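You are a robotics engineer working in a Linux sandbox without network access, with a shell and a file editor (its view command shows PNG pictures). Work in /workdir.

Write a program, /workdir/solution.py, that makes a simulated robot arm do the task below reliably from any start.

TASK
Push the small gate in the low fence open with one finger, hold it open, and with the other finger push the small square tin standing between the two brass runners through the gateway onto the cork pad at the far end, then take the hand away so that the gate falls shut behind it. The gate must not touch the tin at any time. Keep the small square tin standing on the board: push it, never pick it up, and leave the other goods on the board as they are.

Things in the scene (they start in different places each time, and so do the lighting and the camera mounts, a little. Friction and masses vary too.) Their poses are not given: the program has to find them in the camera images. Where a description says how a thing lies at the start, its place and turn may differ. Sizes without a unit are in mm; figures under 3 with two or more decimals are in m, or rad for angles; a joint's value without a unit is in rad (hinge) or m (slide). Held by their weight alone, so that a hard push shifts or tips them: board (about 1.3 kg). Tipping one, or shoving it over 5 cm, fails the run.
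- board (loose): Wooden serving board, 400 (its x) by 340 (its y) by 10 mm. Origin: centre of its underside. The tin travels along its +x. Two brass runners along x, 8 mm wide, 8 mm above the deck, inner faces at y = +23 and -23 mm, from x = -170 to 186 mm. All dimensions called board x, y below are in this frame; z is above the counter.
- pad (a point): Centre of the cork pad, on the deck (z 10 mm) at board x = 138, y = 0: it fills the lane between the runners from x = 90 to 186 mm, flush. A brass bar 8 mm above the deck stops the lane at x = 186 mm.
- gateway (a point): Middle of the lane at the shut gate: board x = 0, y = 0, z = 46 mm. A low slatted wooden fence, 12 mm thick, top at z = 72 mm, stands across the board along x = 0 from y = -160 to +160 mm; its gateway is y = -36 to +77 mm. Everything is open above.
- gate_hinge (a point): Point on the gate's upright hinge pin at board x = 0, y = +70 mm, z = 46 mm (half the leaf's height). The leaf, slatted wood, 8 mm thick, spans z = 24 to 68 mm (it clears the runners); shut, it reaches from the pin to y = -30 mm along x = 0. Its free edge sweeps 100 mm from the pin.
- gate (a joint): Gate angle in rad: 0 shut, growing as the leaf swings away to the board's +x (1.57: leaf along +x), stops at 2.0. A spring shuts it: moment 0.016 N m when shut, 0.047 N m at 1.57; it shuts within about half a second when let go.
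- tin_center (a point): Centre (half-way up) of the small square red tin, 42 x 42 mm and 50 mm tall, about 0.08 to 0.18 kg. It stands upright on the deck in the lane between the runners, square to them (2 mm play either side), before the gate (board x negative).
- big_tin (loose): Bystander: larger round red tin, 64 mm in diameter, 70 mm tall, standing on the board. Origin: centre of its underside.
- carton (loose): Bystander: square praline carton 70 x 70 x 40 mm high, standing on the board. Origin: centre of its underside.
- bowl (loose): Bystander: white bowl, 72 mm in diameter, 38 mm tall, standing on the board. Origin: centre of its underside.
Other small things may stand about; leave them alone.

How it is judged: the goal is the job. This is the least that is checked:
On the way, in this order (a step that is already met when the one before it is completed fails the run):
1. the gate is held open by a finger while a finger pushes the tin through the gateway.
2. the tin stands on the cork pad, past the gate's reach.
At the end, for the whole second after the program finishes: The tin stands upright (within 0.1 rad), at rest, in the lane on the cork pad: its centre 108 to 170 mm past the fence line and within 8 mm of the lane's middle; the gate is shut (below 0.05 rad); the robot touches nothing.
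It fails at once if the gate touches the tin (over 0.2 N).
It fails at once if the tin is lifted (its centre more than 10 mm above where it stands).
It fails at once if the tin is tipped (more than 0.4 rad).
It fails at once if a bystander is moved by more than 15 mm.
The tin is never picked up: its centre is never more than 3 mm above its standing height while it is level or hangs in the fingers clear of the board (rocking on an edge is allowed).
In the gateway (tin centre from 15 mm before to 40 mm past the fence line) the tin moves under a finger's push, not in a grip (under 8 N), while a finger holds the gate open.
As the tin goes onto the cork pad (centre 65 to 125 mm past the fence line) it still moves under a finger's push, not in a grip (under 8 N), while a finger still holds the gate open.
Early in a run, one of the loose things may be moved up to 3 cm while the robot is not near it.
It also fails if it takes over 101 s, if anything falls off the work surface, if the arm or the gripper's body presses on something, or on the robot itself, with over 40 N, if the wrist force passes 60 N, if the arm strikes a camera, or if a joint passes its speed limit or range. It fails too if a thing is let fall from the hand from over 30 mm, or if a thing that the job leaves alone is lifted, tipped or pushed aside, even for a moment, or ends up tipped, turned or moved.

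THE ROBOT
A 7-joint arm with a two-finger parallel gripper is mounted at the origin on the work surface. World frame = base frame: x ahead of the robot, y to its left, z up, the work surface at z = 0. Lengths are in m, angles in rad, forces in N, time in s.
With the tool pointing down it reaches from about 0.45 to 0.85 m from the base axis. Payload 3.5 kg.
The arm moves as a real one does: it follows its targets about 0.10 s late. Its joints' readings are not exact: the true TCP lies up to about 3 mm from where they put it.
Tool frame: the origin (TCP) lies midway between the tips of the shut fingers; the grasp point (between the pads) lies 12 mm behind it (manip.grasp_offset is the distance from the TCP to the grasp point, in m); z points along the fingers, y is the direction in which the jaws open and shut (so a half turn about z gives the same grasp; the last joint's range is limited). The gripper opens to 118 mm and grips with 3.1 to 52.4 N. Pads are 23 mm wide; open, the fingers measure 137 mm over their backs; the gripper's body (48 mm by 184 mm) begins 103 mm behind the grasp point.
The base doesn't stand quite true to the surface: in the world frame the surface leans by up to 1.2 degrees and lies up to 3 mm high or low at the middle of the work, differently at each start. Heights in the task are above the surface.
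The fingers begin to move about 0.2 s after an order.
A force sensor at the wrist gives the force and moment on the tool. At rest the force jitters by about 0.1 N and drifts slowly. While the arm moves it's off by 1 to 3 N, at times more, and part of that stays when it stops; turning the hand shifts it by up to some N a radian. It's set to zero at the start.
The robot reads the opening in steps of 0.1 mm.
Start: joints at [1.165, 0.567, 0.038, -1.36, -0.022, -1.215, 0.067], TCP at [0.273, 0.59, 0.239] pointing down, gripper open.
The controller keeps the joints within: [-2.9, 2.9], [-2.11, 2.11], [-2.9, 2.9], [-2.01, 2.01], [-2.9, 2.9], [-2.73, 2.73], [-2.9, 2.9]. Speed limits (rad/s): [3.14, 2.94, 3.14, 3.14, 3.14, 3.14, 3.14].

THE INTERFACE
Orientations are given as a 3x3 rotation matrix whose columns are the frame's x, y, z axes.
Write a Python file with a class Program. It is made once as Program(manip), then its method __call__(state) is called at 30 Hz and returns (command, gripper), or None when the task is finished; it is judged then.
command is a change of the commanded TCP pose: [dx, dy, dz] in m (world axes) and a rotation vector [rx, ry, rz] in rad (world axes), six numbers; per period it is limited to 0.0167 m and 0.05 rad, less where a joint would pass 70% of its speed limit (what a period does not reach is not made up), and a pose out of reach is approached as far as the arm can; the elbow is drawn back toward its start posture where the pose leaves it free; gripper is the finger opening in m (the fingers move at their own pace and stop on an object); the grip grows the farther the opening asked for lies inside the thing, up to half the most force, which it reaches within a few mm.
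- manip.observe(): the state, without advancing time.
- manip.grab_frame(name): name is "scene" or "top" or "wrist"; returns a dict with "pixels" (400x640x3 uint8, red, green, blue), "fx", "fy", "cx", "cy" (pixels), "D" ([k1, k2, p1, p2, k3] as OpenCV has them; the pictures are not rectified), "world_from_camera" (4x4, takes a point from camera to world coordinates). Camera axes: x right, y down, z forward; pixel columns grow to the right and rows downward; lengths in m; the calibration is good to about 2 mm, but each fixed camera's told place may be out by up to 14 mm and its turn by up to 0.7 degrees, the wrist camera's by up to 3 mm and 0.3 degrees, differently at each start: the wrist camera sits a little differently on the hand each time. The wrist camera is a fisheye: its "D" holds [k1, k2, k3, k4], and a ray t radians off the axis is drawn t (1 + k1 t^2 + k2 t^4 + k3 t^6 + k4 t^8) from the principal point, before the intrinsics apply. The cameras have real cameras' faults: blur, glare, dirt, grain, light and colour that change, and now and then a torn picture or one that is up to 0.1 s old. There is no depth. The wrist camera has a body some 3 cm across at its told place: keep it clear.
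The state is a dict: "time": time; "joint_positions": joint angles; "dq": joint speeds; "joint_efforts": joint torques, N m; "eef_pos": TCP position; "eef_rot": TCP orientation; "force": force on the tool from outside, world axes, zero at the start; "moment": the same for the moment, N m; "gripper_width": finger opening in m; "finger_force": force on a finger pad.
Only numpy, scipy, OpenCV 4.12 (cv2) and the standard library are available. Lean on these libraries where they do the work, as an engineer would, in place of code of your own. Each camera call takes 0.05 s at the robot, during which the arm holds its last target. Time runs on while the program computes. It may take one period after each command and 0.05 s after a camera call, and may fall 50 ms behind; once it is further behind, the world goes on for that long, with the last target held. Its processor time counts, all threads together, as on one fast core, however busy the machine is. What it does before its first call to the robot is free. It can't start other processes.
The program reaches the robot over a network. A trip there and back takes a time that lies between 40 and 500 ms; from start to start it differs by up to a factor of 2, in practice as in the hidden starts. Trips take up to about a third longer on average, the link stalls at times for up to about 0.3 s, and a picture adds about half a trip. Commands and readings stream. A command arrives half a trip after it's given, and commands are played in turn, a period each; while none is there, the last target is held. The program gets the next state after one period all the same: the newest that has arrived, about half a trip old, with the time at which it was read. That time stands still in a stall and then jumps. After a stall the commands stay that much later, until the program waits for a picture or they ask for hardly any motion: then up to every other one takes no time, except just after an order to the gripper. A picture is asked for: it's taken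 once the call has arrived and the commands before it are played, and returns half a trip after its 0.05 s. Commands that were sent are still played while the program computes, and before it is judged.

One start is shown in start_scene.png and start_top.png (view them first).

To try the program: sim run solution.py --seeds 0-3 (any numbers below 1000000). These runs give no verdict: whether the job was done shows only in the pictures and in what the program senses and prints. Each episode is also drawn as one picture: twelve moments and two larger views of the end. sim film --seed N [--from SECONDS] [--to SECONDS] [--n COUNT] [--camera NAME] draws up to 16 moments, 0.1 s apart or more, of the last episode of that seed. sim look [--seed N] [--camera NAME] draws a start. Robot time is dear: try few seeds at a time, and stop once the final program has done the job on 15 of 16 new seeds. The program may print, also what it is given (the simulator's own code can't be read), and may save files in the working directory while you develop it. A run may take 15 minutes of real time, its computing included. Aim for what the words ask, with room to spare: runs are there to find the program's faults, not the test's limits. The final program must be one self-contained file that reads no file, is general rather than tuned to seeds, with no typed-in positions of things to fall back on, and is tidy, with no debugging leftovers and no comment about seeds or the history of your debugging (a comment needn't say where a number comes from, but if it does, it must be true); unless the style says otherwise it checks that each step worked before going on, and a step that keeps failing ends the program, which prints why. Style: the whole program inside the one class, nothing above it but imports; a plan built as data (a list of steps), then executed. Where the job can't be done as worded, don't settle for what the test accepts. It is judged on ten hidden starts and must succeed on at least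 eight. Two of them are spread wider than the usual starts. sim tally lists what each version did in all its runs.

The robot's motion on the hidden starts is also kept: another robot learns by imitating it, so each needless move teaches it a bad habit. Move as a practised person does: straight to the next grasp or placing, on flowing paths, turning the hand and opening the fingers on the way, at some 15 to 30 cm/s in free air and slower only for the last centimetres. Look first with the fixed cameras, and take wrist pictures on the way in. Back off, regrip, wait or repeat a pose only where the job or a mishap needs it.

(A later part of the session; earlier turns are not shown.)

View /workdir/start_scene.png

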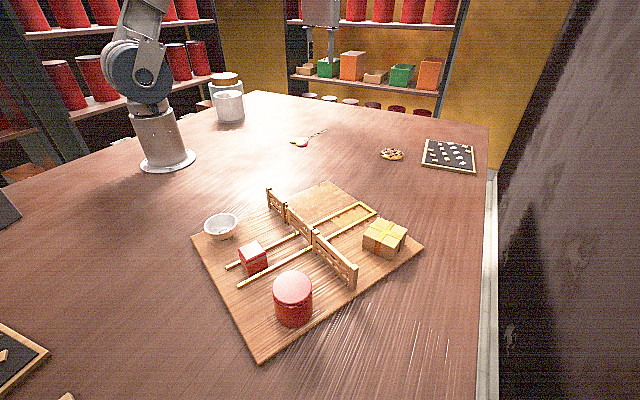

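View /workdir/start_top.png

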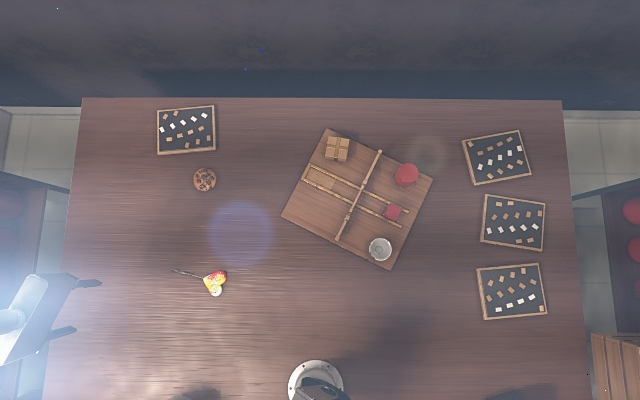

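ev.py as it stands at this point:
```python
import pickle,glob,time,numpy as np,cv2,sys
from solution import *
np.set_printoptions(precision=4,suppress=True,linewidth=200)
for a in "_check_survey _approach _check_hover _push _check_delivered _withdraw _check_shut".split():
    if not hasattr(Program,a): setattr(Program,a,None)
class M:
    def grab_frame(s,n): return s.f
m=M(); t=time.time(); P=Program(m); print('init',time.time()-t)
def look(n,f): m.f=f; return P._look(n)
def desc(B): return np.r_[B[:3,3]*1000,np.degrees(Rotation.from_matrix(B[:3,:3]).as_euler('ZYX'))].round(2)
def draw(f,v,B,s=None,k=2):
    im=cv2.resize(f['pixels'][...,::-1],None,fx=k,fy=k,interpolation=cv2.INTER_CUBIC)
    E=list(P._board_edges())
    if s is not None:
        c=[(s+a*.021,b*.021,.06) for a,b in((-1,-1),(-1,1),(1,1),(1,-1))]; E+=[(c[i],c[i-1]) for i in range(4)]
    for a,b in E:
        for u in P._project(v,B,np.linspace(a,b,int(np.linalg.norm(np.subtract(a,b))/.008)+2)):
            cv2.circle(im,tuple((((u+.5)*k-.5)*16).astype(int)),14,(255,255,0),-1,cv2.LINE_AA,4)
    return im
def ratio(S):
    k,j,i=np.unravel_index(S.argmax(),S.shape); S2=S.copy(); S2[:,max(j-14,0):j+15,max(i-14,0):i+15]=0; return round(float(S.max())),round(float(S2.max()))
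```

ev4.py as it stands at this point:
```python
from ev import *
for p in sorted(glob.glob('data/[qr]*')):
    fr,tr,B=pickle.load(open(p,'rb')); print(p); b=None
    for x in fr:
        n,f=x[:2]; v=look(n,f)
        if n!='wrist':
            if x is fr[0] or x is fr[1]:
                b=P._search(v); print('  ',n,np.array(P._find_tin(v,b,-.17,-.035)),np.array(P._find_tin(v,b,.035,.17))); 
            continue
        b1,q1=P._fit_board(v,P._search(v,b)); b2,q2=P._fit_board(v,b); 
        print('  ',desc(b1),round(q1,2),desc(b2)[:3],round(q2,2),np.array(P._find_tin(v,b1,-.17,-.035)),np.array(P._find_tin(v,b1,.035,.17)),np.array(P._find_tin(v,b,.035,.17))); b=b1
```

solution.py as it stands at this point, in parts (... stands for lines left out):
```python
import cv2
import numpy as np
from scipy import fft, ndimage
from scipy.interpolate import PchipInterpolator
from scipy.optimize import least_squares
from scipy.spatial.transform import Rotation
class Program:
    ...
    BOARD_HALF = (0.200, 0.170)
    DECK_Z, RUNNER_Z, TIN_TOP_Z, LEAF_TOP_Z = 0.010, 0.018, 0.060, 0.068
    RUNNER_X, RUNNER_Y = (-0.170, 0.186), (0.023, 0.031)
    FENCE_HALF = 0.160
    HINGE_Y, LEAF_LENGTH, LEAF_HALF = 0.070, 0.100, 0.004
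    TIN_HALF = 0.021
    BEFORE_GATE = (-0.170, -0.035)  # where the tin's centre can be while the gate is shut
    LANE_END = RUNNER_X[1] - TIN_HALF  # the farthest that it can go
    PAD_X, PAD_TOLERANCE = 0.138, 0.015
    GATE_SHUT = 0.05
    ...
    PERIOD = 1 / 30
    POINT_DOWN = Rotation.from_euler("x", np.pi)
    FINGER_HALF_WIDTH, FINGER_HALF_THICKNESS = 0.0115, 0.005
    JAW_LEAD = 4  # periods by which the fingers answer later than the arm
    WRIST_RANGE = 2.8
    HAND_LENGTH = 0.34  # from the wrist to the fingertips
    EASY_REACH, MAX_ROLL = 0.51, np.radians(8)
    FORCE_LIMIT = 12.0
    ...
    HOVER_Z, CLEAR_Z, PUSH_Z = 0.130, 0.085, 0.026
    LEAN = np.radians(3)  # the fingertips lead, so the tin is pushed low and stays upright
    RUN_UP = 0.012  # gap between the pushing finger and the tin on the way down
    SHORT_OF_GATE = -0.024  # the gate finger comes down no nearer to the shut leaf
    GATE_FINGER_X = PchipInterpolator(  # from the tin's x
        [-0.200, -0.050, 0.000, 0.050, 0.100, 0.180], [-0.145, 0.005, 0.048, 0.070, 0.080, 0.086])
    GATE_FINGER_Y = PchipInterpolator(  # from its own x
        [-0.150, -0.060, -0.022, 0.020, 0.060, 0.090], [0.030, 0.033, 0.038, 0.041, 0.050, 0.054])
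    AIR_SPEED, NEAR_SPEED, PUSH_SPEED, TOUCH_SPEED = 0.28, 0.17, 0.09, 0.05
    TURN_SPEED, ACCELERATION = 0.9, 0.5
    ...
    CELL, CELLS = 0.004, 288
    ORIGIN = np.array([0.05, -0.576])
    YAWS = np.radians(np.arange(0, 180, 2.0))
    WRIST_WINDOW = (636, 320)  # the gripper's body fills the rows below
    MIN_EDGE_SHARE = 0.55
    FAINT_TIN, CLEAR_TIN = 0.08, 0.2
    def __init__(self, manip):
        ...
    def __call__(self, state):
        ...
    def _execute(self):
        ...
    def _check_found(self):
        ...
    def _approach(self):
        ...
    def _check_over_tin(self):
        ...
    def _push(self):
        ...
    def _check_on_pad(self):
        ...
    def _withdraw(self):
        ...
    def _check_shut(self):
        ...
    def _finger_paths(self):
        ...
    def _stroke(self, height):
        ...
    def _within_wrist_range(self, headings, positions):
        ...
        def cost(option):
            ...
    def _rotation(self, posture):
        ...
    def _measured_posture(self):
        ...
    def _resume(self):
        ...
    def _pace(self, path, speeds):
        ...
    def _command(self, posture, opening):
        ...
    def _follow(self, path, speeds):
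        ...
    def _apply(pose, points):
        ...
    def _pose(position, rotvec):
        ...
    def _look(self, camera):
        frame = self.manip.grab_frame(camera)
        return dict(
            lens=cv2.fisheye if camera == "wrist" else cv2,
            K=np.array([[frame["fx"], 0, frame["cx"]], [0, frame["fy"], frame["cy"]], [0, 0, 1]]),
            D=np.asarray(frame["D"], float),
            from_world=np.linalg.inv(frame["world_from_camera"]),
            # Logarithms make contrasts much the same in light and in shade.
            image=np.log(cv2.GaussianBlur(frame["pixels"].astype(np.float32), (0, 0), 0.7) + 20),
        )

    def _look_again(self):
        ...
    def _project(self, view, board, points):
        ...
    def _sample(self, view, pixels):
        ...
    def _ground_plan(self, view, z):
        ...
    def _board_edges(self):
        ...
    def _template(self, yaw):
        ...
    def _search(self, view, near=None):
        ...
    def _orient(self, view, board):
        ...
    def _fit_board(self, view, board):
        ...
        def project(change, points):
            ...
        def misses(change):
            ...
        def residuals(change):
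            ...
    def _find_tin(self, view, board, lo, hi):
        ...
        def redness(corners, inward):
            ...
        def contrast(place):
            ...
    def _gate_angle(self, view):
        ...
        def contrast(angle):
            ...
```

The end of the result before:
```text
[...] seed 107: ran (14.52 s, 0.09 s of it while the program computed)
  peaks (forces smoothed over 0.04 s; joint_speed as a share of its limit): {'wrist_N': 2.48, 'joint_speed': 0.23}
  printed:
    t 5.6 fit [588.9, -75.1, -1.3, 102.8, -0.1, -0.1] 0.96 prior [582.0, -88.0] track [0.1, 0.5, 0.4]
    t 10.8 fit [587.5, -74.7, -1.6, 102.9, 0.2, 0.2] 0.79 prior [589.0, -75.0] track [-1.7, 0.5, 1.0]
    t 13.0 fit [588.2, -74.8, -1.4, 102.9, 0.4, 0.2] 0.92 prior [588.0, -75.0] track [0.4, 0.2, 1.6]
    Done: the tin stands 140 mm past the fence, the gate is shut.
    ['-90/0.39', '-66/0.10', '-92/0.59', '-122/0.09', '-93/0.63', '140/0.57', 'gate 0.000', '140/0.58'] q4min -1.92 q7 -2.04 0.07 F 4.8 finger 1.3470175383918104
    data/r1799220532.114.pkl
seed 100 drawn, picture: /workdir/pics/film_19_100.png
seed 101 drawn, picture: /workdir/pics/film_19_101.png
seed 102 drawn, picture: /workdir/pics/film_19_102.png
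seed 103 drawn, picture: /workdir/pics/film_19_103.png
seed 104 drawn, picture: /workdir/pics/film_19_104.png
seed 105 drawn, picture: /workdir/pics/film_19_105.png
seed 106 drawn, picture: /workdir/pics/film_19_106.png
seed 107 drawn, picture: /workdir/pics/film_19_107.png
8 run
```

```bash
cd /workdir; cat > ev5.py <<'E'
from ev import *
for p in sorted(glob.glob('data/r*'))[-8:]:
    fr,tr,B=pickle.load(open(p,'rb')); w=[x for x in fr if x[0]=='wrist']; Bi=np.linalg.inv(w[1][3])
    P.board=w[2][3]; ang=P._gate_angle(look('wrist',w[1][1])); ff=[];z=[]
    for st,t in tr:
        h=st['gripper_width']/2+.005; a,g=[P._apply(Bi,st['eef_pos']+k*h*st['eef_rot'][:,1]) for k in(1,-1)]
        if a[2]<.04: z.append(min(a[2],g[2]))
        if g[2]<.045 and a[0]>-.06: ff.append(st['finger_force'])
    print('gate seen while held',round(ang,2),'min finger force',round(min(ff),2),'lowest tip',round(min(z),4))
a,b=map(int,sys.argv[1:3])
ims=[cv2.imread(sorted(glob.glob(f'pics/film_*_{s}.png'))[-1]) for s in range(a,b+1)]
ims=[np.hstack([i[760:1020,170:440],cv2.resize(i[760:1020,760:1030],(270,260))]) for i in ims]
cv2.imwrite('m.png',np.vstack([np.hstack(ims[i:i+2]) for i in range(0,8,2)]))
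E
python ev5.py 100 107; sim tally; awk 'length>100' solution.py; sed -n 1,290p solution.py
```

View /workdir/m.png

```text
init 0.4993267059326172
gate seen while held 1.52 min finger force 0.26 lowest tip 0.0227
gate seen while held 1.53 min finger force 0.25 lowest tip 0.0229
gate seen while held 1.5 min finger force 0.24 lowest tip 0.0242
gate seen while held 1.5 min finger force 0.25 lowest tip 0.024
gate seen while held 1.48 min finger force 0.25 lowest tip 0.0236
gate seen while held 1.47 min finger force 0.26 lowest tip 0.0245
gate seen while held 1.52 min finger force 0.25 lowest tip 0.0237
gate seen while held 1.52 min finger force 0.25 lowest tip 0.023
version 1, probe.py: 1 runs, on seeds 1; peak wrist force 0 N, highest fall 0 mm, largest shift of a thing to be left alone 0 mm
version 2, probe2.py: 3 runs, on seeds 9-11; peak wrist force 1 N, highest fall 0 mm, largest shift of a thing to be left alone 0 mm
version 3, dev.py: 2 runs, on seeds 6,28; peak wrist force 2 N, highest fall 0 mm, largest shift of a thing to be left alone 0 mm
version 4, dev.py: 4 runs, on seeds 11,18,28,30; peak wrist force 3 N, highest fall 0 mm, largest shift of a thing to be left alone 0 mm
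version 5, fake.py: 1 runs, on seeds 35; peak wrist force 3 N, highest fall 0 mm, largest shift of a thing to be left alone 0 mm
version 6, dev.py: 8 runs, on seeds 100-107; peak wrist force 3 N, highest fall 0 mm, largest shift of a thing to be left alone 0 mm
The program as it stands hasn't run.
            peaks.append((score, xs[column], ys[row], self.YAWS[k] + np.pi * (np.cos(turns[k]) < 0)))
import cv2
import numpy as np
from scipy import fft, ndimage
from scipy.interpolate import PchipInterpolator
from scipy.optimize import least_squares
from scipy.spatial.transform import Rotation


class Program:
    """Holds the gate open with one finger and pushes the tin to the pad with the other.

    The hand comes down with one finger behind the tin and the other ahead of it, on the
    hinge's side. Both advance. The leading finger swings the gate open and lingers on the
    leaf while the hand turns and narrows, so that the pushing finger carries on past it.

    Board coordinates are those of the task, in metres; poses are 4x4 matrices. A posture
    is a row (x, y, z, tilt about x, tilt about y, heading, opening) in world coordinates.
    """

    # The board and the things on it.
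    BOARD_HALF = (0.200, 0.170)
    DECK_Z, RUNNER_Z, TIN_TOP_Z, LEAF_TOP_Z = 0.010, 0.018, 0.060, 0.068
    RUNNER_X, RUNNER_Y = (-0.170, 0.186), (0.023, 0.031)
    FENCE_HALF = 0.160
    HINGE_Y, LEAF_LENGTH, LEAF_HALF = 0.070, 0.100, 0.004
    TIN_HALF = 0.021
    BEFORE_GATE = (-0.170, -0.035)  # where the tin's centre can be while the gate is shut
    LANE_END = RUNNER_X[1] - TIN_HALF  # the farthest that it can go
    PAD_X, PAD_TOLERANCE = 0.138, 0.015
    GATE_SHUT = 0.05

    # The hand.
    PERIOD = 1 / 30
    POINT_DOWN = Rotation.from_euler("x", np.pi)
    FINGER_HALF_WIDTH, FINGER_HALF_THICKNESS = 0.0115, 0.005
    JAW_LEAD = 4  # periods by which the fingers answer later than the arm
    WRIST_RANGE = 2.8
    HAND_LENGTH = 0.34  # from the wrist to the fingertips
    EASY_REACH, MAX_ROLL = 0.51, np.radians(8)
    FORCE_LIMIT = 12.0

    # The stroke, in board coordinates.
    HOVER_Z, CLEAR_Z, PUSH_Z = 0.130, 0.085, 0.026
    LEAN = np.radians(3)  # the fingertips lead, so the tin is pushed low and stays upright
    RUN_UP = 0.012  # gap between the pushing finger and the tin on the way down
    SHORT_OF_GATE = -0.024  # the gate finger comes down no nearer to the shut leaf
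    GATE_FINGER_X = PchipInterpolator(  # from the tin's x
        [-0.200, -0.050, 0.000, 0.050, 0.100, 0.180], [-0.145, 0.005, 0.048, 0.070, 0.080, 0.086])
    GATE_FINGER_Y = PchipInterpolator(  # from its own x
        [-0.150, -0.060, -0.022, 0.020, 0.060, 0.090], [0.030, 0.033, 0.038, 0.041, 0.050, 0.054])
    AIR_SPEED, NEAR_SPEED, PUSH_SPEED, TOUCH_SPEED = 0.28, 0.17, 0.09, 0.05
    TURN_SPEED, ACCELERATION = 0.9, 0.5

    # The ground plan on which the board is searched for, and what counts as seen.
    CELL, CELLS = 0.004, 288
    ORIGIN = np.array([0.05, -0.576])
    YAWS = np.radians(np.arange(0, 180, 2.0))
    WRIST_WINDOW = (636, 320)  # the gripper's body fills the rows below
    MIN_EDGE_SHARE = 0.55
    FAINT_TIN, CLEAR_TIN = 0.08, 0.2

    def __init__(self, manip):
        cv2.setNumThreads(1)
        self.manip = manip
        self.templates = [self._template(yaw) for yaw in self.YAWS]
        self.board = None  # world from board
        self.tin_x = None
        self.state = None
        self.target = None  # the posture last commanded
        self.bump = None  # the force that cut the last motion short, if one did
        self.plan = [
            dict(name="find the board and the tin", move=None, check=self._check_found, tries=4),
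            dict(name="bring the hand over the tin", move=self._approach,
                 check=self._check_over_tin, tries=4),
            dict(name="hold the gate open and push the tin onto the pad", move=self._push,
                 check=self._check_on_pad, tries=3),
            dict(name="lift the hand and let the gate shut", move=self._withdraw,
                 check=self._check_shut, tries=3),
        ]
        self.commands = self._execute()

    def __call__(self, state):
        self.state = state
        return next(self.commands, None)

    def _execute(self):
        """Runs the plan. A check returns what is wrong, or None if its step worked."""
        self.target = self._measured_posture()
        for step in self.plan:
            for _ in range(step["tries"]):
                if step["move"]:
                    yield from step["move"]()
                problem = step["check"]()
                if problem is None:
                    break
                print(f"Trying to {step['name']}: {problem}.")
            else:
                print(f"Stopped, unable to {step['name']}: {problem}.")
                return
        print(f"Done: the tin stands {self.tin_x * 1000:.0f} mm past the fence, the gate is shut.")

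    # Steps and their checks

    def _check_found(self):
        """Looks from above, and from the side too if the tin is not clear from there."""
        sightings = []
        for camera in ("top", "scene"):
            view = self._look(camera)
            sightings.append(self._orient(view, self._search(view)))
            if sightings[-1][2] > self.CLEAR_TIN:
                break
        self.board, self.tin_x, contrast = max(sightings, key=lambda sighting: sighting[2])
        if contrast < self.FAINT_TIN:
            return "no board with a red tin in its lane is in sight"
        return None

    def _approach(self):
        """Swings round the base to the hover posture, turning and opening on the way."""
        start = self._resume()
        goal = self._stroke(self.HOVER_Z)[1][0]
        path = np.linspace(start, goal, 200)
        a, b = complex(*start[:2]), complex(*goal[:2])
        arc = np.linspace(abs(a), abs(b), 200) * np.exp(1j * np.linspace(*np.angle([a, b]), 200))
        path[:, 0], path[:, 1] = arc.real, arc.imag
        yield from self._follow(path, self.AIR_SPEED)

    def _check_over_tin(self):
        """Measures the board and the tin afresh from close by: they may have been moved."""
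        view = self._look("wrist")
        board, share = self._fit_board(view, self._orient(view, self._search(view, self.board))[0])
        if share < self.MIN_EDGE_SHARE:
            return "the wrist camera does not make out the board"
        tin_x, contrast = self._find_tin(view, board, *self.BEFORE_GATE)
        if contrast < self.FAINT_TIN:
            return "the wrist camera does not make out the tin"
        self.board, self.tin_x = board, tin_x
        miss = self._stroke(self.HOVER_Z)[1][0] - self._resume()
        if np.linalg.norm(miss[:3]) > 0.06 or abs(miss[5]) > 0.4:
            return "the hand is not over the tin"
        return None

    def _push(self):
        """Comes down astride the tin and runs the stroke, in one motion."""
        if self.tin_x > self.PAD_X - self.PAD_TOLERANCE:
            return
        start = self._resume()
        tin_xs, stroke = self._stroke(self.PUSH_Z)
        drop = max(start[2] - stroke[0, 2], 0)
        heights = np.linspace(drop, 0, 100)
        # Any sideways correction is over before the fingertips are among the things.
        clear = self.CLEAR_Z - self.PUSH_Z
        aim = np.clip((drop - heights) / max(drop - clear, 0.002), 0, 1)
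        descent = start + (aim * aim * (3 - 2 * aim))[:, None] * (stroke[0] - start)
        descent[:, 2] = stroke[0, 2] + heights
        speeds = np.r_[
            np.interp(heights, [0.005, 0.04], [self.TOUCH_SPEED, self.NEAR_SPEED]),
            np.interp(tin_xs - self.tin_x, [0.005, 0.03], [self.TOUCH_SPEED, self.PUSH_SPEED])]
        yield from self._follow(np.r_[[start], descent, stroke], np.r_[speeds[0], speeds])
        reached = np.linalg.norm(stroke[:, :3] - self.target[:3], axis=1).argmin()
        self.tin_x = max(self.tin_x, tin_xs[reached])

    def _check_on_pad(self):
        """The gate is let go only once the tin is seen beyond its reach."""
        view = self._look_again()
        tin_x, contrast = self._find_tin(view, self.board, self.tin_x - 0.03, self.LANE_END)
        if contrast > self.FAINT_TIN:
            self.tin_x = tin_x
        if self.tin_x < self.PAD_X - self.PAD_TOLERANCE:
            cause = f", after the hand met {self.bump:.0f} N" if self.bump else ""
            return f"the tin is at {self.tin_x * 1000:.0f} mm, short of the pad{cause}"
        if contrast < self.FAINT_TIN:
            return "the tin is not seen on the pad"
        return None

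    def _withdraw(self):
        """Eases off the tin and rises, so that the leaf slips out under the fingertips."""
        start = self._resume()
        height = self._apply(np.linalg.inv(self.board), start[:3])[2]
        rise = np.linspace(0, max(self.HOVER_Z - height, 0), 100)
        back = 0.007 * (1 - np.exp(-rise / 0.004))
        path = np.tile(start, (len(rise), 1))
        path[:, :3] += np.c_[-back, 0 * rise, rise] @ self.board[:3, :3].T
        speeds = np.interp(rise, [0, 0.03], [self.TOUCH_SPEED, self.NEAR_SPEED])
        yield from self._follow(path, speeds)

    def _check_shut(self):
        """Looks for the shut leaf, and for the tin where it was left."""
        view = self._look_again()
        angle = self._gate_angle(view)
        if angle > self.GATE_SHUT:
            return f"the gate stands {angle:.2f} rad open"
        self.tin_x, contrast = self._find_tin(view, self.board, self.PAD_X / 2, self.LANE_END)
        if contrast < self.FAINT_TIN or abs(self.tin_x - self.PAD_X) > 2 * self.PAD_TOLERANCE:
            return "the tin is not seen on the pad"
        return None

    # Motion

    def _finger_paths(self):
        """The tin's x over the stroke, and the centres of both fingers as x + iy on the board."""
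        tin_xs = np.linspace(self.tin_x - self.RUN_UP, self.PAD_X, 300)
        gate_x = self.GATE_FINGER_X(tin_xs)
        if self.tin_x < self.BEFORE_GATE[1]:
            excess = max(gate_x[0] - self.SHORT_OF_GATE, 0)
            gate_x -= excess * np.exp(-(tin_xs - tin_xs[0]) / 0.02)
        holder = gate_x + 1j * self.GATE_FINGER_Y(gate_x)
        # The pushing finger's foremost corner, which depends on the jaws' direction,
        # follows the middle of the tin's back.
        pusher = tin_xs - self.TIN_HALF + 0j
        for _ in range(5):
            jaws = np.angle(holder - pusher)
            corner = (self.FINGER_HALF_WIDTH * np.abs(np.sin(jaws))
                      + self.FINGER_HALF_THICKNESS * np.abs(np.cos(jaws)))
            pusher = tin_xs - self.TIN_HALF - corner + 0.005j * np.cos(jaws)
        return tin_xs, pusher, holder

    def _stroke(self, height):
        """The tin's x and the hand's postures over the stroke, the lower fingertip at a height."""
        tin_xs, pusher, holder = self._finger_paths()
        middle, span = (pusher + holder) / 2, holder - pusher
        positions = self._apply(self.board, np.c_[middle.real, middle.imag, 0 * tin_xs + height])
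        # Close to the base the hand leans outward across the lane, which spares the elbow.
        cramp = self.EASY_REACH - np.hypot(positions[:, 0], positions[:, 1]).min()
        roll = np.clip(cramp / self.HAND_LENGTH, 0, self.MAX_ROLL)
        roll *= -np.sign(self.board[:2, 1] @ self.board[:2, 3])
        positions[:, 2] += np.abs(span.real * self.LEAN + span.imag * roll) / 2
        lean = Rotation.from_rotvec([roll, -self.LEAN, 0])
        tilt_x, tilt_y, yaw = (Rotation.from_matrix(self.board[:3, :3]) * lean).as_euler("XYZ")
        tilts = np.tile([tilt_x, tilt_y], (len(tin_xs), 1))
        headings = self._within_wrist_range(yaw + np.angle(span) - np.pi / 2, positions)
        openings = np.abs(span) - 2 * self.FINGER_HALF_THICKNESS
        return tin_xs, np.c_[positions, tilts, headings, openings]

    def _within_wrist_range(self, headings, positions):
        """Adds the half turns that suit the last joint: either finger can take the gate."""
        swing = np.arctan2(positions[:, 1], positions[:, 0]) - np.arctan2(*self.target[1::-1])

        def cost(option):
            turn = option - self.target[5]
            wrist = self.state["joint_positions"][-1] + swing - turn
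            return abs(turn[0]) + 100 * max(np.abs(wrist).max() - self.WRIST_RANGE, 0)

        return min((headings + k * np.pi for k in range(-3, 4)), key=cost)

    def _rotation(self, posture):
        return Rotation.from_euler("XYZ", posture[3:6]) * self.POINT_DOWN

    def _measured_posture(self):
        angles = (Rotation.from_matrix(self.state["eef_rot"]) * self.POINT_DOWN).as_euler("XYZ")
        return np.r_[self.state["eef_pos"], angles, self.state["gripper_width"]]

    def _resume(self):
        """The posture to move on from: the last target, unless the arm fell short of it."""
        self.state = self.manip.observe()
        measured = self._measured_posture()
        measured[5] = np.unwrap([self.target[5], measured[5]])[1]
        miss = measured - self.target
        if np.linalg.norm(miss[:3]) > 0.006 or np.linalg.norm(miss[3:6]) > 0.05:
            self.target = measured
        return self.target

    def _pace(self, path, speeds):
        """One posture per period along a path, within the speed and acceleration limits."""
        steps = np.diff(path, axis=0)
        travel = np.linalg.norm(steps[:, :3], axis=1)
        turn = np.linalg.norm(steps[:, 3:6], axis=1)
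        lengths = np.maximum(travel, 0.05 * turn) + 1e-9
        limits = np.broadcast_to(speeds, len(path)).copy()
        limits[1:] = np.minimum(limits[1:], self.TURN_SPEED * lengths / (turn + 1e-12))
        limits[[0, -1]] = 0
        distance = np.r_[0, np.cumsum(lengths)]
        reachable = limits ** 2 + 2 * self.ACCELERATION * np.abs(distance - distance[:, None])
        speeds = np.sqrt(reachable.min(1))
        times = np.r_[0, np.cumsum(2 * lengths / (speeds[1:] + speeds[:-1]))]
        # Smoothing in time rounds the corners; the trailing periods let the arm catch up.
        ticks = np.arange(-4, times[-1] / self.PERIOD + 8) * self.PERIOD
        postures = np.column_stack([np.interp(ticks, times, column) for column in path.T])
        return ndimage.gaussian_filter1d(postures, 2.0, axis=0, mode="nearest", truncate=2.0)

    def _command(self, posture, opening):
        turn = (self._rotation(posture) * self._rotation(self.target).inv()).as_rotvec()
        shift = posture[:3] - self.target[:3]
        self.target = posture
        return np.r_[shift, turn], float(opening)

    def _follow(self, path, speeds):
        """Plays a path. If something holds the hand up, backs off to just before that place."""
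        postures = self._pace(path, speeds)
        unloaded = np.array(self.state["force"])
        self.bump, loads = None, {}
```

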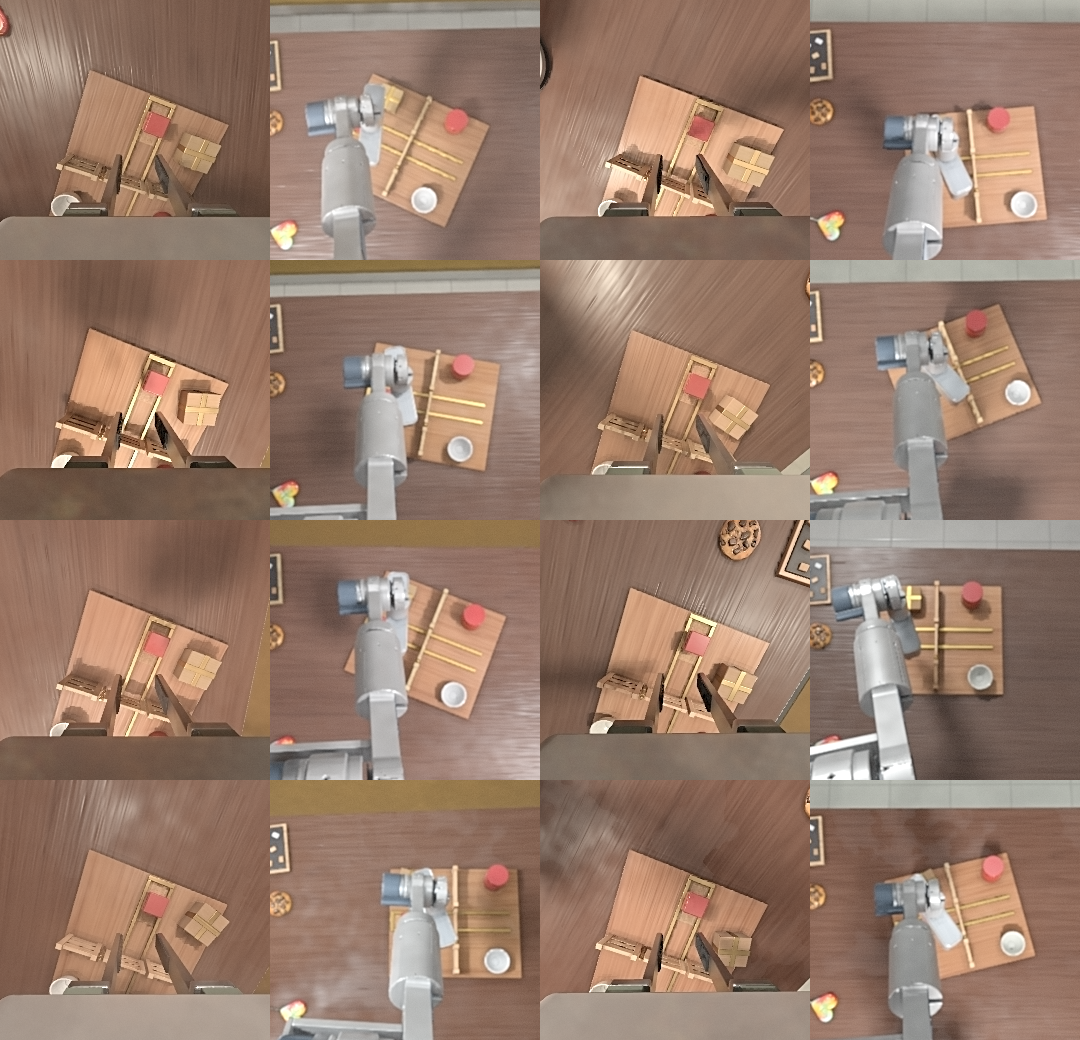

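```bash
cd /workdir; python - <<'E'
s=open('solution.py').read()
def rep(a,b):
    global s
    assert s.count(a)==1,a; s=s.replace(a,b)
rep('''        self.board, self.tin_x = board, tin_x
        miss =''','''        # One faulty picture must not guide the hand down: doubtful ones have to be borne out.
        same_board = np.linalg.norm(board[:3, 3] - self.board[:3, 3]) < 0.004
        same_tin = abs(tin_x - self.tin_x) < 0.008
        self.board, self.tin_x = board, tin_x
        if not (same_tin and (same_board or share > self.SURE_EDGE_SHARE)):
            return "the picture does not agree with the one before"
        miss =''')
rep("    MIN_EDGE_SHARE = 0.55\n","    MIN_EDGE_SHARE, SURE_EDGE_SHARE = 0.55, 0.8\n")
rep('''            peaks.append((score, xs[column], ys[row], self.YAWS[k] + np.pi * (np.cos(turns[k]) < 0)))
''','''            yaw = self.YAWS[k] + (np.pi if np.cos(turns[k]) < 0 else 0)
            peaks.append((score, xs[column], ys[row], yaw))
''')
open('solution.py','w').write(s)
E
cat > ev6.py <<'E'
from ev import *
R=[pickle.load(open(p,'rb')) for p in sorted(glob.glob('data/r*'))]
for k,c in((0,20),(.7,20),(.9,20),(.9,12)):
    sig=[];noi=[];sh=[]
    for fr,tr,B in R:
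        w=[x for x in fr if x[0]=='wrist']
        for i,x in enumerate(w):
            v=look('wrist',x[1]); im=cv2.GaussianBlur(x[1]['pixels'].astype(np.float32),(0,0),.7)
            veil=np.percentile(im[100:320:4,160:480:4],1,axis=(0,1))
            v['image']=np.log(np.maximum(im-k*veil,0)+c).astype(np.float32)
            b,q=P._fit_board(v,w[1][3]); sh.append(q)
            sig.append(P._find_tin(v,b,-.17,.165)[1])
            if i==0: noi.append(P._find_tin(v,b,.035,.165)[1])
    print(k,c,np.sort(sig)[:8].round(2),np.sort(noi)[-4:].round(2),np.sort(sh)[:4].round(2))
# torn hover pictures
for fr,tr,B in R[-6:]:
  x=[x for x in fr if x[0]=='wrist'][0]; out=[]
  for row,d in((0,0),(120,10),(170,6),(170,15),(230,10)):
    f=dict(x[1]); f['pixels']=f['pixels'].copy(); f['pixels'][row:]=np.roll(f['pixels'][row:],d,1)
    m.f=f; m.observe=lambda:x[2]; P.state=x[2]; P.board,P.tin_x,P.target=x[3:6]; r=P._check_over_tin(); e=P._apply(P.board,[P.tin_x,0,.03])
    if d==0:e0=e
    out.append((r and r[:14],round(float(np.linalg.norm(e-e0)*1000),1)))
  print(out)
E
python ev6.py
```

```text
init 0.4730052947998047
0 20 [0.14 0.14 0.14 0.14 0.16 0.18 0.19 0.25] [0.09 0.09 0.13 0.14] [0.73 0.73 0.75 0.75]
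0.7 20 [0.19 0.2  0.2  0.21 0.23 0.26 0.26 0.32] [0.13 0.13 0.14 0.16] [0.75 0.75 0.77 0.77]
0.9 20 [0.22 0.23 0.23 0.25 0.26 0.29 0.3  0.32] [0.14 0.14 0.17 0.25] [0.75 0.75 0.77 0.77]
0.9 12 [0.25 0.26 0.26 0.29 0.29 0.33 0.36 0.36] [0.16 0.17 0.18 0.3 ] [0.75 0.75 0.77 0.77]
[(None, 0.0), ('the picture do', 12.4), ('the picture do', 8.7), ('the wrist came', 14.4), (None, 0.5)]
[(None, 0.0), ('the picture do', 11.6), (None, 6.7), ('the picture do', 17.5), (None, 2.0)]
[(None, 0.0), (None, 12.3), (None, 7.0), ('the picture do', 23.4), (None, 3.4)]
[(None, 0.0), (None, 12.1), (None, 6.8), ('the picture do', 15.2), (None, 1.8)]
[(None, 0.0), (None, 12.4), (None, 7.5), ('the picture do', 17.3), (None, 0.3)]
[(None, 0.0), (None, 11.6), (None, 6.9), ('the picture do', 17.7), (None, 1.0)]
```

```bash
cd /workdir; python - <<'E'
s=open('solution.py').read()
def rep(a,b):
    global s
    assert s.count(a)==1,a; s=s.replace(a,b)
rep('''        frame = self.manip.grab_frame(camera)
''','''        frame = self.manip.grab_frame(camera)
        image = cv2.GaussianBlur(frame["pixels"].astype(np.float32), (0, 0), 0.7)
        haze = 0.7 * np.percentile(image[100:320:4, 160:480:4], 1, axis=(0, 1))
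''')
rep('''np.log(cv2.GaussianBlur(frame["pixels"].astype(np.float32), (0, 0), 0.7) + 20),''','''np.log(np.maximum(image - haze, 0) + 20).astype(np.float32),''')
open('solution.py','w').write(s)
E
cat > ev7.py <<'E'
from ev import *
F={n:dict(f) for n,f,_ in pickle.load(open(sorted(glob.glob('data/p*'))[0],'rb'))}
o=[]
for s in range(40):
    f=F['top']; f['pixels']=cv2.imread(f'looks/top_{s}.png')[...,::-1]; v=look('top',f); B,x,c=P._orient(v,P._search(v)); o.append((s,*desc(B)[[0,1,3]].astype(int).tolist(),round(x*1000),round(float(c),2)))
print(o)
R=[pickle.load(open(p,'rb')) for p in sorted(glob.glob('data/[qr]*'))]
ims=[x[1]['pixels'] for r in R for x in r[0]]+[cv2.imread(p)[...,::-1] for p in glob.glob('looks/*')]
sc=[]
for im in ims:
    g=cv2.blur(im.astype(np.float32).mean(2),(5,1)); g=np.diff(g,axis=1); d=np.abs(np.diff(g,axis=0)).mean(1); r=d/ndimage.median_filter(d,9); sc.append((round(float(r[3:-3].max()),2),int(r[3:-3].argmax())+3))
k=sorted(range(len(ims)),key=lambda i:-sc[i][0]); print(len(ims),[sc[i] for i in k[:8]])
cv2.imwrite('m.png',np.vstack([np.hstack([ims[i][...,::-1] for i in k[j:j+2]]) for j in(0,2)]))
for fr,tr,B in R[-8:]:
  x=[x for x in fr if x[0]=='wrist'][0]; out=[]
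  for row,d in((0,0),(120,10),(170,6),(80,10)):
    f=dict(x[1]); f['pixels']=f['pixels'].copy(); f['pixels'][row:]=np.roll(f['pixels'][row:],d,1); v=look('wrist',f); out.append(round(float(P._fit_board(v,P._search(v,x[3]))[1]),2))
  print(out)
E
python ev7.py
```

View /workdir/m.png

```text
init 0.3934135437011719
[(0, 614, 24, 62, -74, 0.58), (1, 554, 176, 116, -106, 0.77), (2, 650, -20, 64, -87, 0.86), (3, 506, -88, 92, -119, 0.94), (4, 622, -92, 64, -85, 0.63), (5, 678, -56, 78, -123, 0.72), (6, 482, -4, 82, -60, 0.48), (7, 594, -76, 72, -105, 0.79), (8, 522, 28, 104, -69, 0.73), (9, 678, 32, 106, -78, 0.73), (10, 570, 96, 68, -94, 0.86), (11, 554, -12, 62, -113, 0.11), (12, 526, 4, 70, -103, 0.79), (13, 606, 100, 76, -122, 0.74), (14, 614, -20, 108, -83, 0.44), (15, 586, 140, 62, -89, 0.68), (16, 570, -40, 82, -81, 0.72), (17, 606, -64, 80, -112, 0.95), (18, 646, -100, 64, -62, 0.27), (19, 614, 60, 64, -104, 0.68), (20, 574, -72, 90, -97, 0.84), (21, 554, -84, 66, -85, 0.75), (22, 534, 40, 98, -96, 0.67), (23, 606, 104, 66, -83, 0.76), (24, 602, -56, 88, -89, 0.93), (25, 606, -36, 82, -125, 0.42), (26, 630, 68, 100, -71, 0.84), (27, 618, -124, 78, -64, 0.7), (28, 506, 64, 62, -120, 0.66), (29, 534, -68, 76, -118, 0.95), (30, 474, -44, 96, -73, 0.78), (31, 606, -8, 86, -81, 0.6), (32, 674, -64, 80, -80, 0.73), (33, 686, -52, 74, -88, 0.83), (34, 578, 80, 96, -93, 0.71), (35, 526, -44, 116, -120, 0.62), (36, 494, -8, 82, -82, 0.76), (37, 542, 124, 102, -105, 0.82), (38, 610, -112, 96, -66, 0.73), (39, 510, 0, 78, -86, 0.45)]
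165 [(4.52, 28), (4.14, 4), (2.82, 100), (2.8, 54), (2.78, 54), (2.78, 54), (2.68, 21), (2.47, 8)]
[0.91, 0.83, 0.8, 0.86]
[0.96, 0.89, 0.81, 0.89]
[0.92, 0.77, 0.71, 0.86]
[0.96, 0.74, 0.87, 0.88]
[0.93, 0.87, 0.8, 0.89]
[0.98, 0.87, 0.84, 0.96]
[0.93, 0.85, 0.77, 0.89]
[0.96, 0.83, 0.84, 0.91]
```

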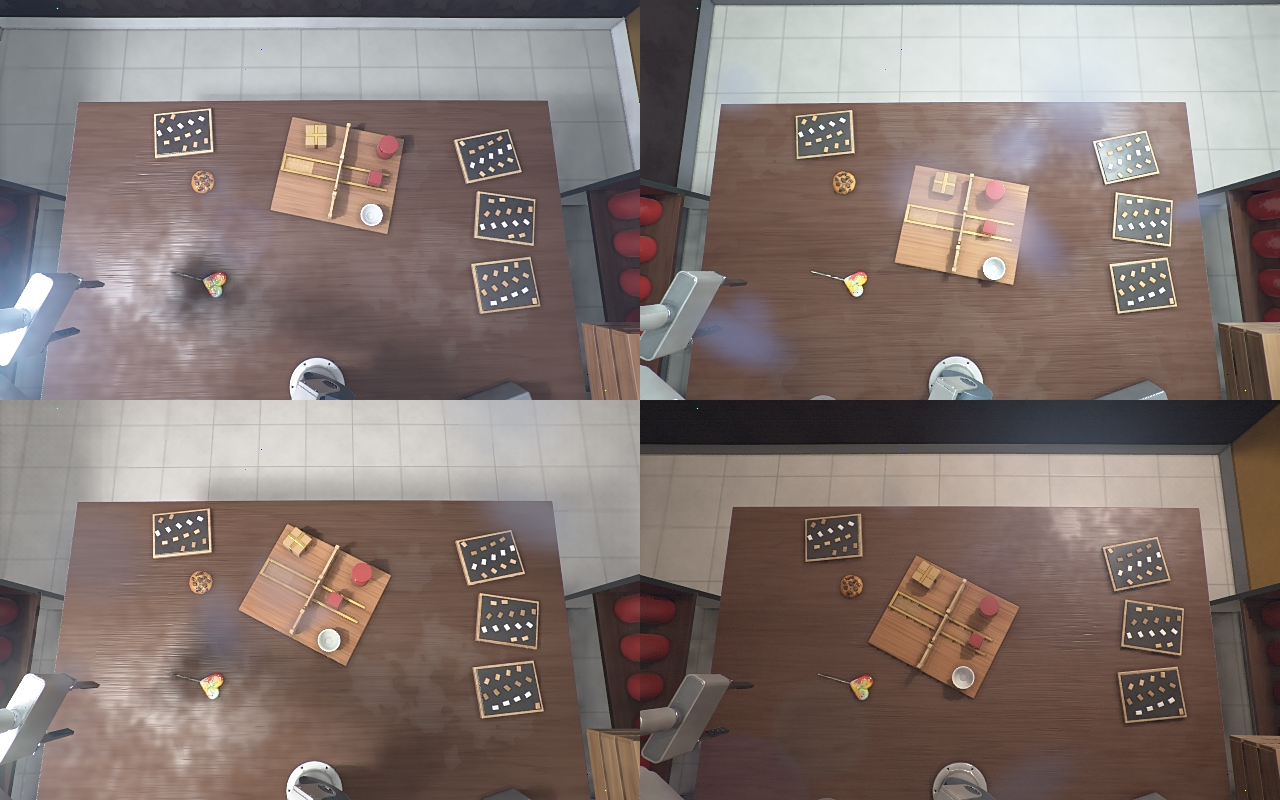

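```bash
cd /workdir; sed -i 's/= 0.55, 0.8$/= 0.55, 0.87/' solution.py; grep -n "EDGE_SHARE =" solution.py; sim run solution.py --seeds 2000-2007 | grep -v drawn
```

```text
59:    MIN_EDGE_SHARE, SURE_EDGE_SHARE = 0.55, 0.87
seed 2000: ran (14.12 s)
  peaks (forces smoothed over 0.04 s; joint_speed as a share of its limit): {'wrist_N': 2.51, 'joint_speed': 0.23}
  printed:
    Done: the tin stands 143 mm past the fence, the gate is shut.
seed 2001: ran (13.98 s, 0.08 s of it while the program computed)
  peaks (forces smoothed over 0.04 s; joint_speed as a share of its limit): {'wrist_N': 3.03, 'joint_speed': 0.23}
  printed:
    Done: the tin stands 143 mm past the fence, the gate is shut.
seed 2002: ran (12.42 s, 0.05 s of it while the program computed)
  peaks (forces smoothed over 0.04 s; joint_speed as a share of its limit): {'wrist_N': 2.45, 'joint_speed': 0.22}
  printed:
    Done: the tin stands 142 mm past the fence, the gate is shut.
seed 2003: ran (13.05 s, 0.12 s of it while the program computed)
  peaks (forces smoothed over 0.04 s; joint_speed as a share of its limit): {'wrist_N': 2.99, 'joint_speed': 0.22}
  printed:
    Done: the tin stands 142 mm past the fence, the gate is shut.
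seed 2004: ran (13.44 s)
  peaks (forces smoothed over 0.04 s; joint_speed as a share of its limit): {'wrist_N': 2.49, 'joint_speed': 0.22}
  printed:
    Done: the tin stands 142 mm past the fence, the gate is shut.
seed 2005: ran (14.84 s, 0.07 s of it while the program computed)
  peaks (forces smoothed over 0.04 s; joint_speed as a share of its limit): {'wrist_N': 2.39, 'joint_speed': 0.27}
  printed:
    Done: the tin stands 139 mm past the fence, the gate is shut.
seed 2006: ran (13.49 s, 0.07 s of it while the program computed)
  peaks (forces smoothed over 0.04 s; joint_speed as a share of its limit): {'wrist_N': 3.41, 'joint_speed': 0.22}
  printed:
    Done: the tin stands 146 mm past the fence, the gate is shut.
seed 2007: ran (14.76 s)
  peaks (forces smoothed over 0.04 s; joint_speed as a share of its limit): {'wrist_N': 2.59, 'joint_speed': 0.23}
  printed:
    Done: the tin stands 140 mm past the fence, the gate is shut.
8 run
```

```bash
cd /workdir; sim run solution.py --seeds 2008-2015 | grep -v drawn; sim tally | tail -2; python -c "
import cv2,glob,numpy as np
ims=[cv2.imread(sorted(glob.glob(f'pics/film_*_{s}.png'))[-1]) for s in range(2000,2016)]
ims=[np.hstack([cv2.resize(i[225+30:450-30,900+50:1200-50],(315,260)),cv2.resize(i[450+30:675-30,50:250],(315,260)),i[760:1020,170:440]]) for i in ims]
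cv2.imwrite('m.png',np.vstack([np.hstack(ims[i:i+2]) for i in range(0,16,2)]))"
```

View /workdir/m.png

```text
seed 2008: ran (13.82 s, 0.07 s of it while the program computed)
  peaks (forces smoothed over 0.04 s; joint_speed as a share of its limit): {'wrist_N': 3.45, 'joint_speed': 0.22}
  printed:
    Done: the tin stands 141 mm past the fence, the gate is shut.
seed 2009: ran (14.2 s, 0.05 s of it while the program computed)
  peaks (forces smoothed over 0.04 s; joint_speed as a share of its limit): {'wrist_N': 2.84, 'joint_speed': 0.22}
  printed:
    Done: the tin stands 140 mm past the fence, the gate is shut.
seed 2010: ran (13.56 s, 0.1 s of it while the program computed)
  peaks (forces smoothed over 0.04 s; joint_speed as a share of its limit): {'wrist_N': 2.73, 'joint_speed': 0.23}
  printed:
    Done: the tin stands 140 mm past the fence, the gate is shut.
seed 2011: ran (14.2 s, 0.07 s of it while the program computed)
  peaks (forces smoothed over 0.04 s; joint_speed as a share of its limit): {'wrist_N': 2.23, 'joint_speed': 0.23}
  printed:
    Done: the tin stands 142 mm past the fence, the gate is shut.
seed 2012: ran (13.72 s, 0.05 s of it while the program computed)
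  peaks (forces smoothed over 0.04 s; joint_speed as a share of its limit): {'wrist_N': 2.85, 'joint_speed': 0.22}
  printed:
    Done: the tin stands 142 mm past the fence, the gate is shut.
seed 2013: ran (13.98 s, 0.05 s of it while the program computed)
  peaks (forces smoothed over 0.04 s; joint_speed as a share of its limit): {'wrist_N': 2.36, 'joint_speed': 0.24}
  printed:
    Done: the tin stands 144 mm past the fence, the gate is shut.
seed 2014: ran (14.01 s, 0.11 s of it while the program computed)
  peaks (forces smoothed over 0.04 s; joint_speed as a share of its limit): {'wrist_N': 2.68, 'joint_speed': 0.24}
  printed:
    Done: the tin stands 139 mm past the fence, the gate is shut.
seed 2015: ran (14.53 s, 0.1 s of it while the program computed)
  peaks (forces smoothed over 0.04 s; joint_speed as a share of its limit): {'wrist_N': 2.94, 'joint_speed': 0.24}
  printed:
    Done: the tin stands 141 mm past the fence, the gate is shut.
8 run
version 6, dev.py: 8 runs, on seeds 100-107; peak wrist force 3 N, highest fall 0 mm, largest shift of a thing to be left alone 0 mm
version 7, solution.py as it stands: 16 runs, on seeds 2000-2015; peak wrist force 4 N, highest fall 0 mm, largest shift of a thing to be left alone 0 mm
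```

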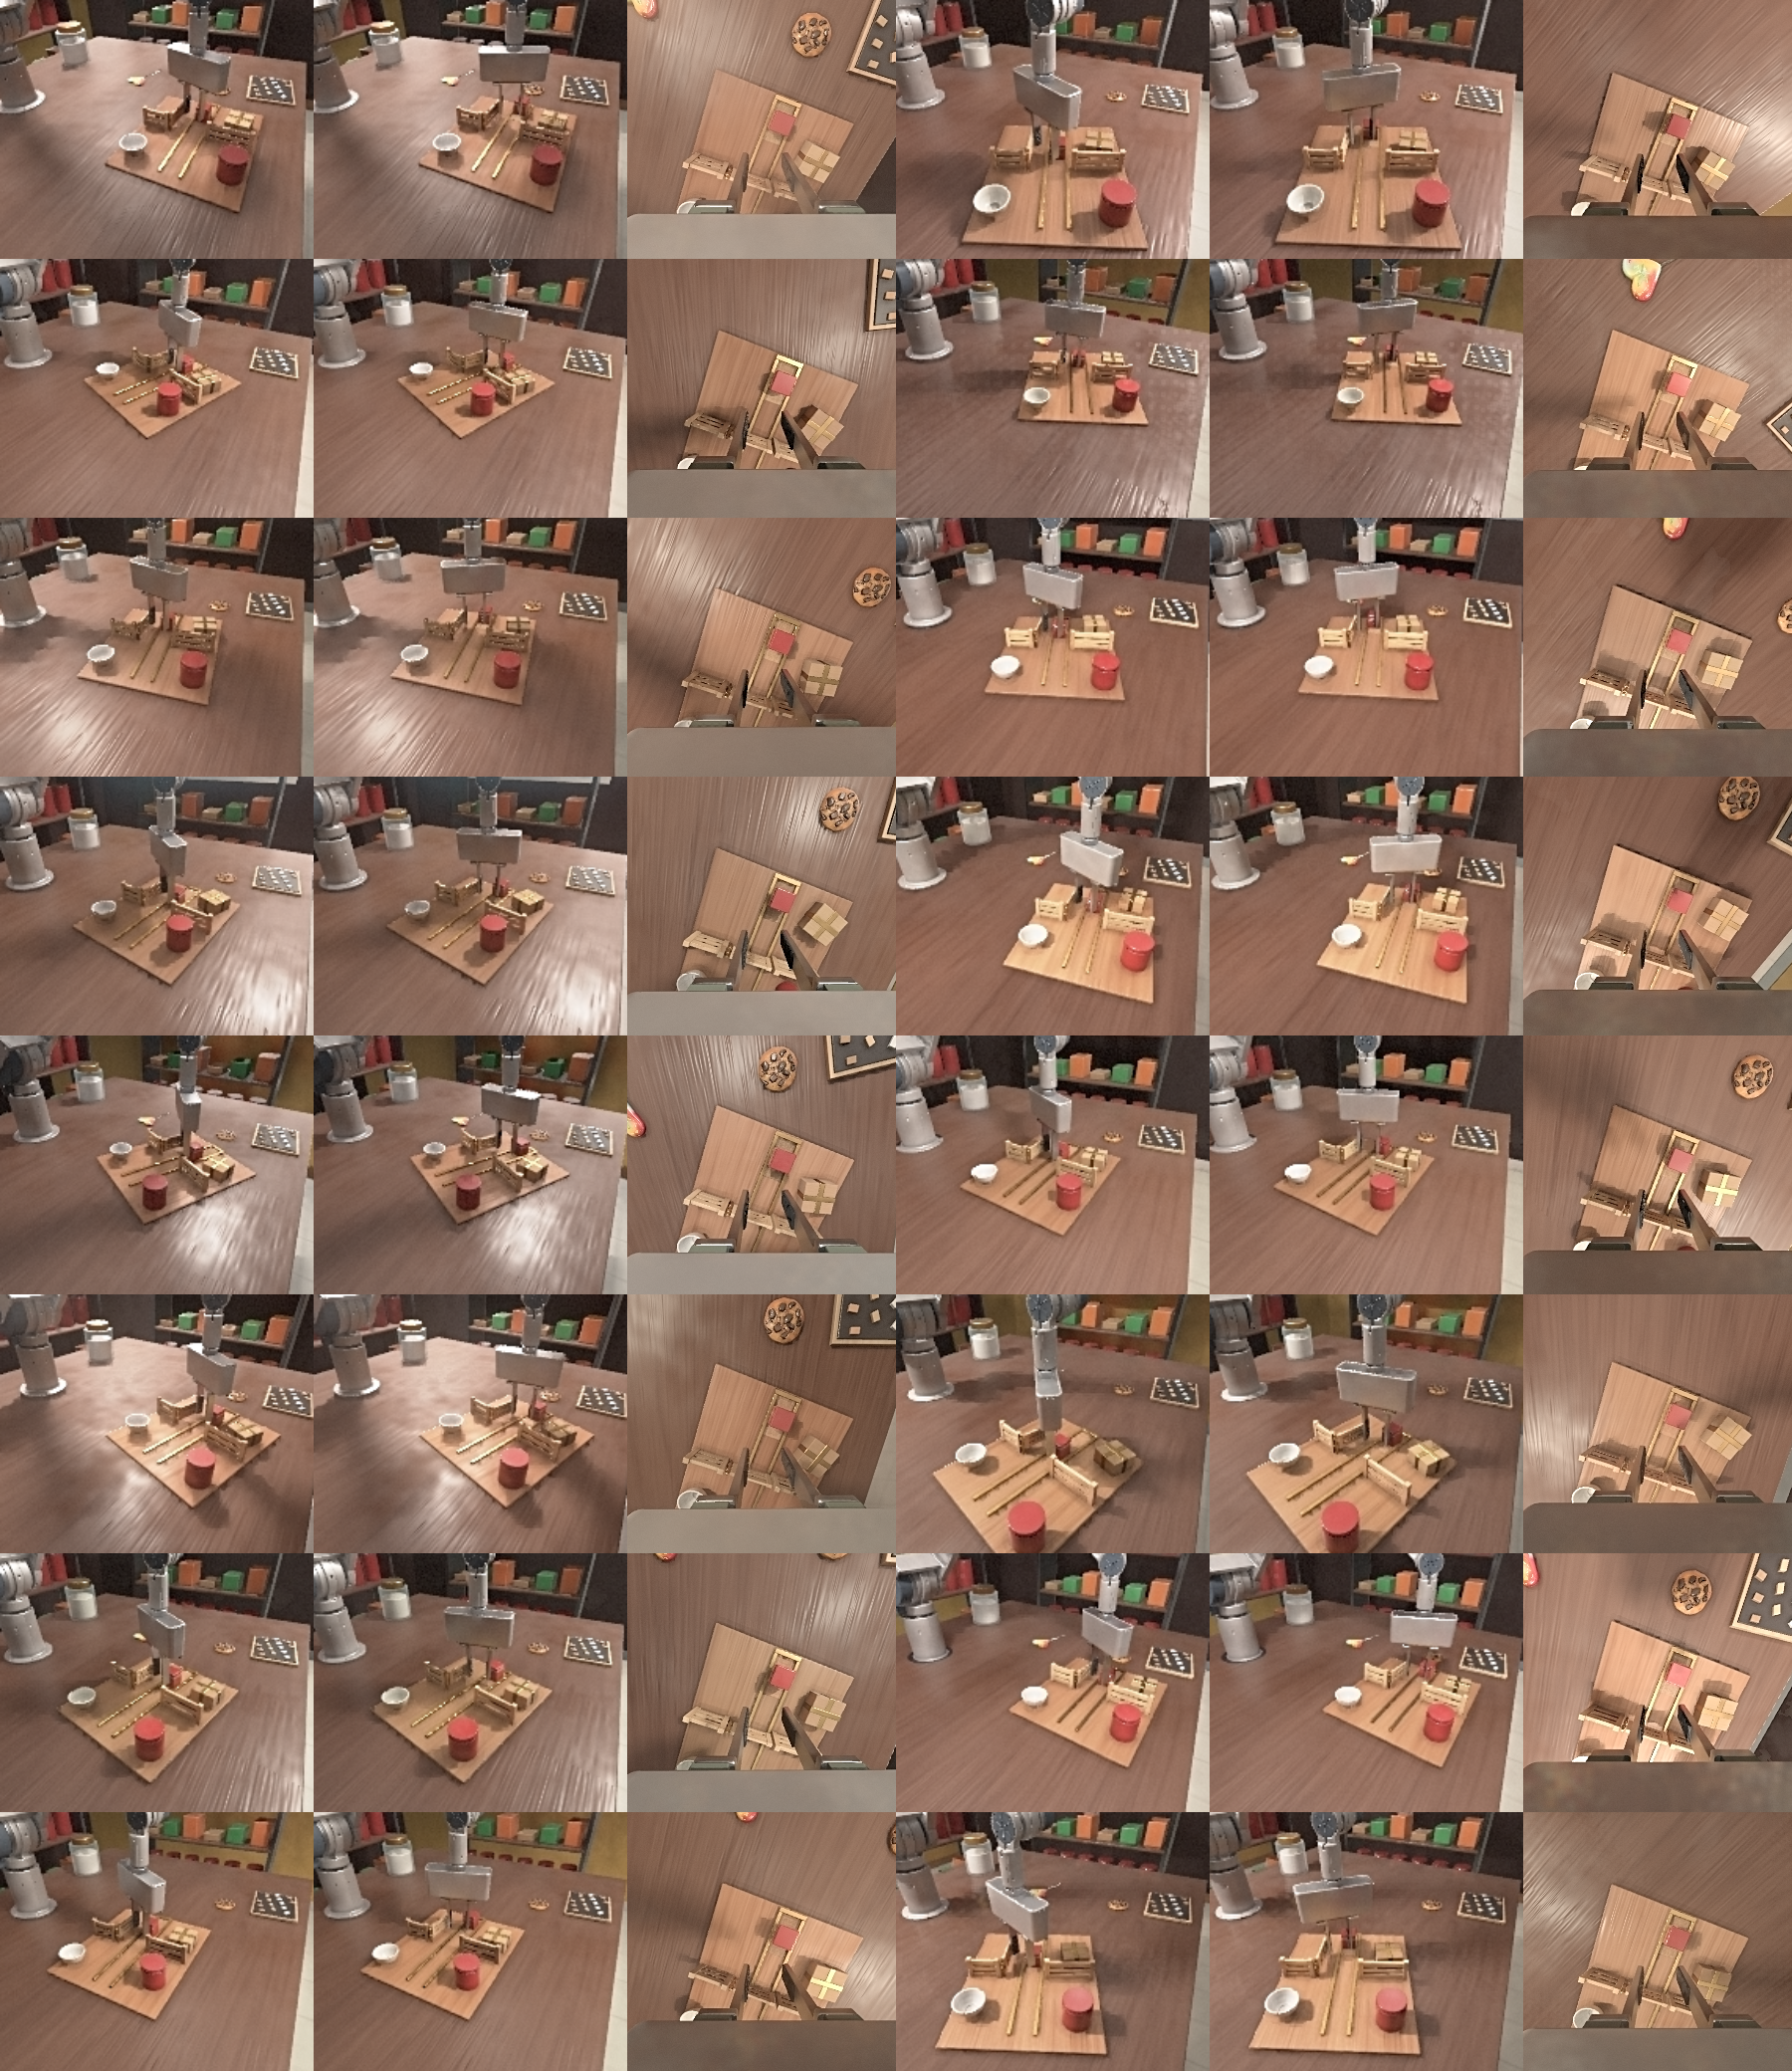

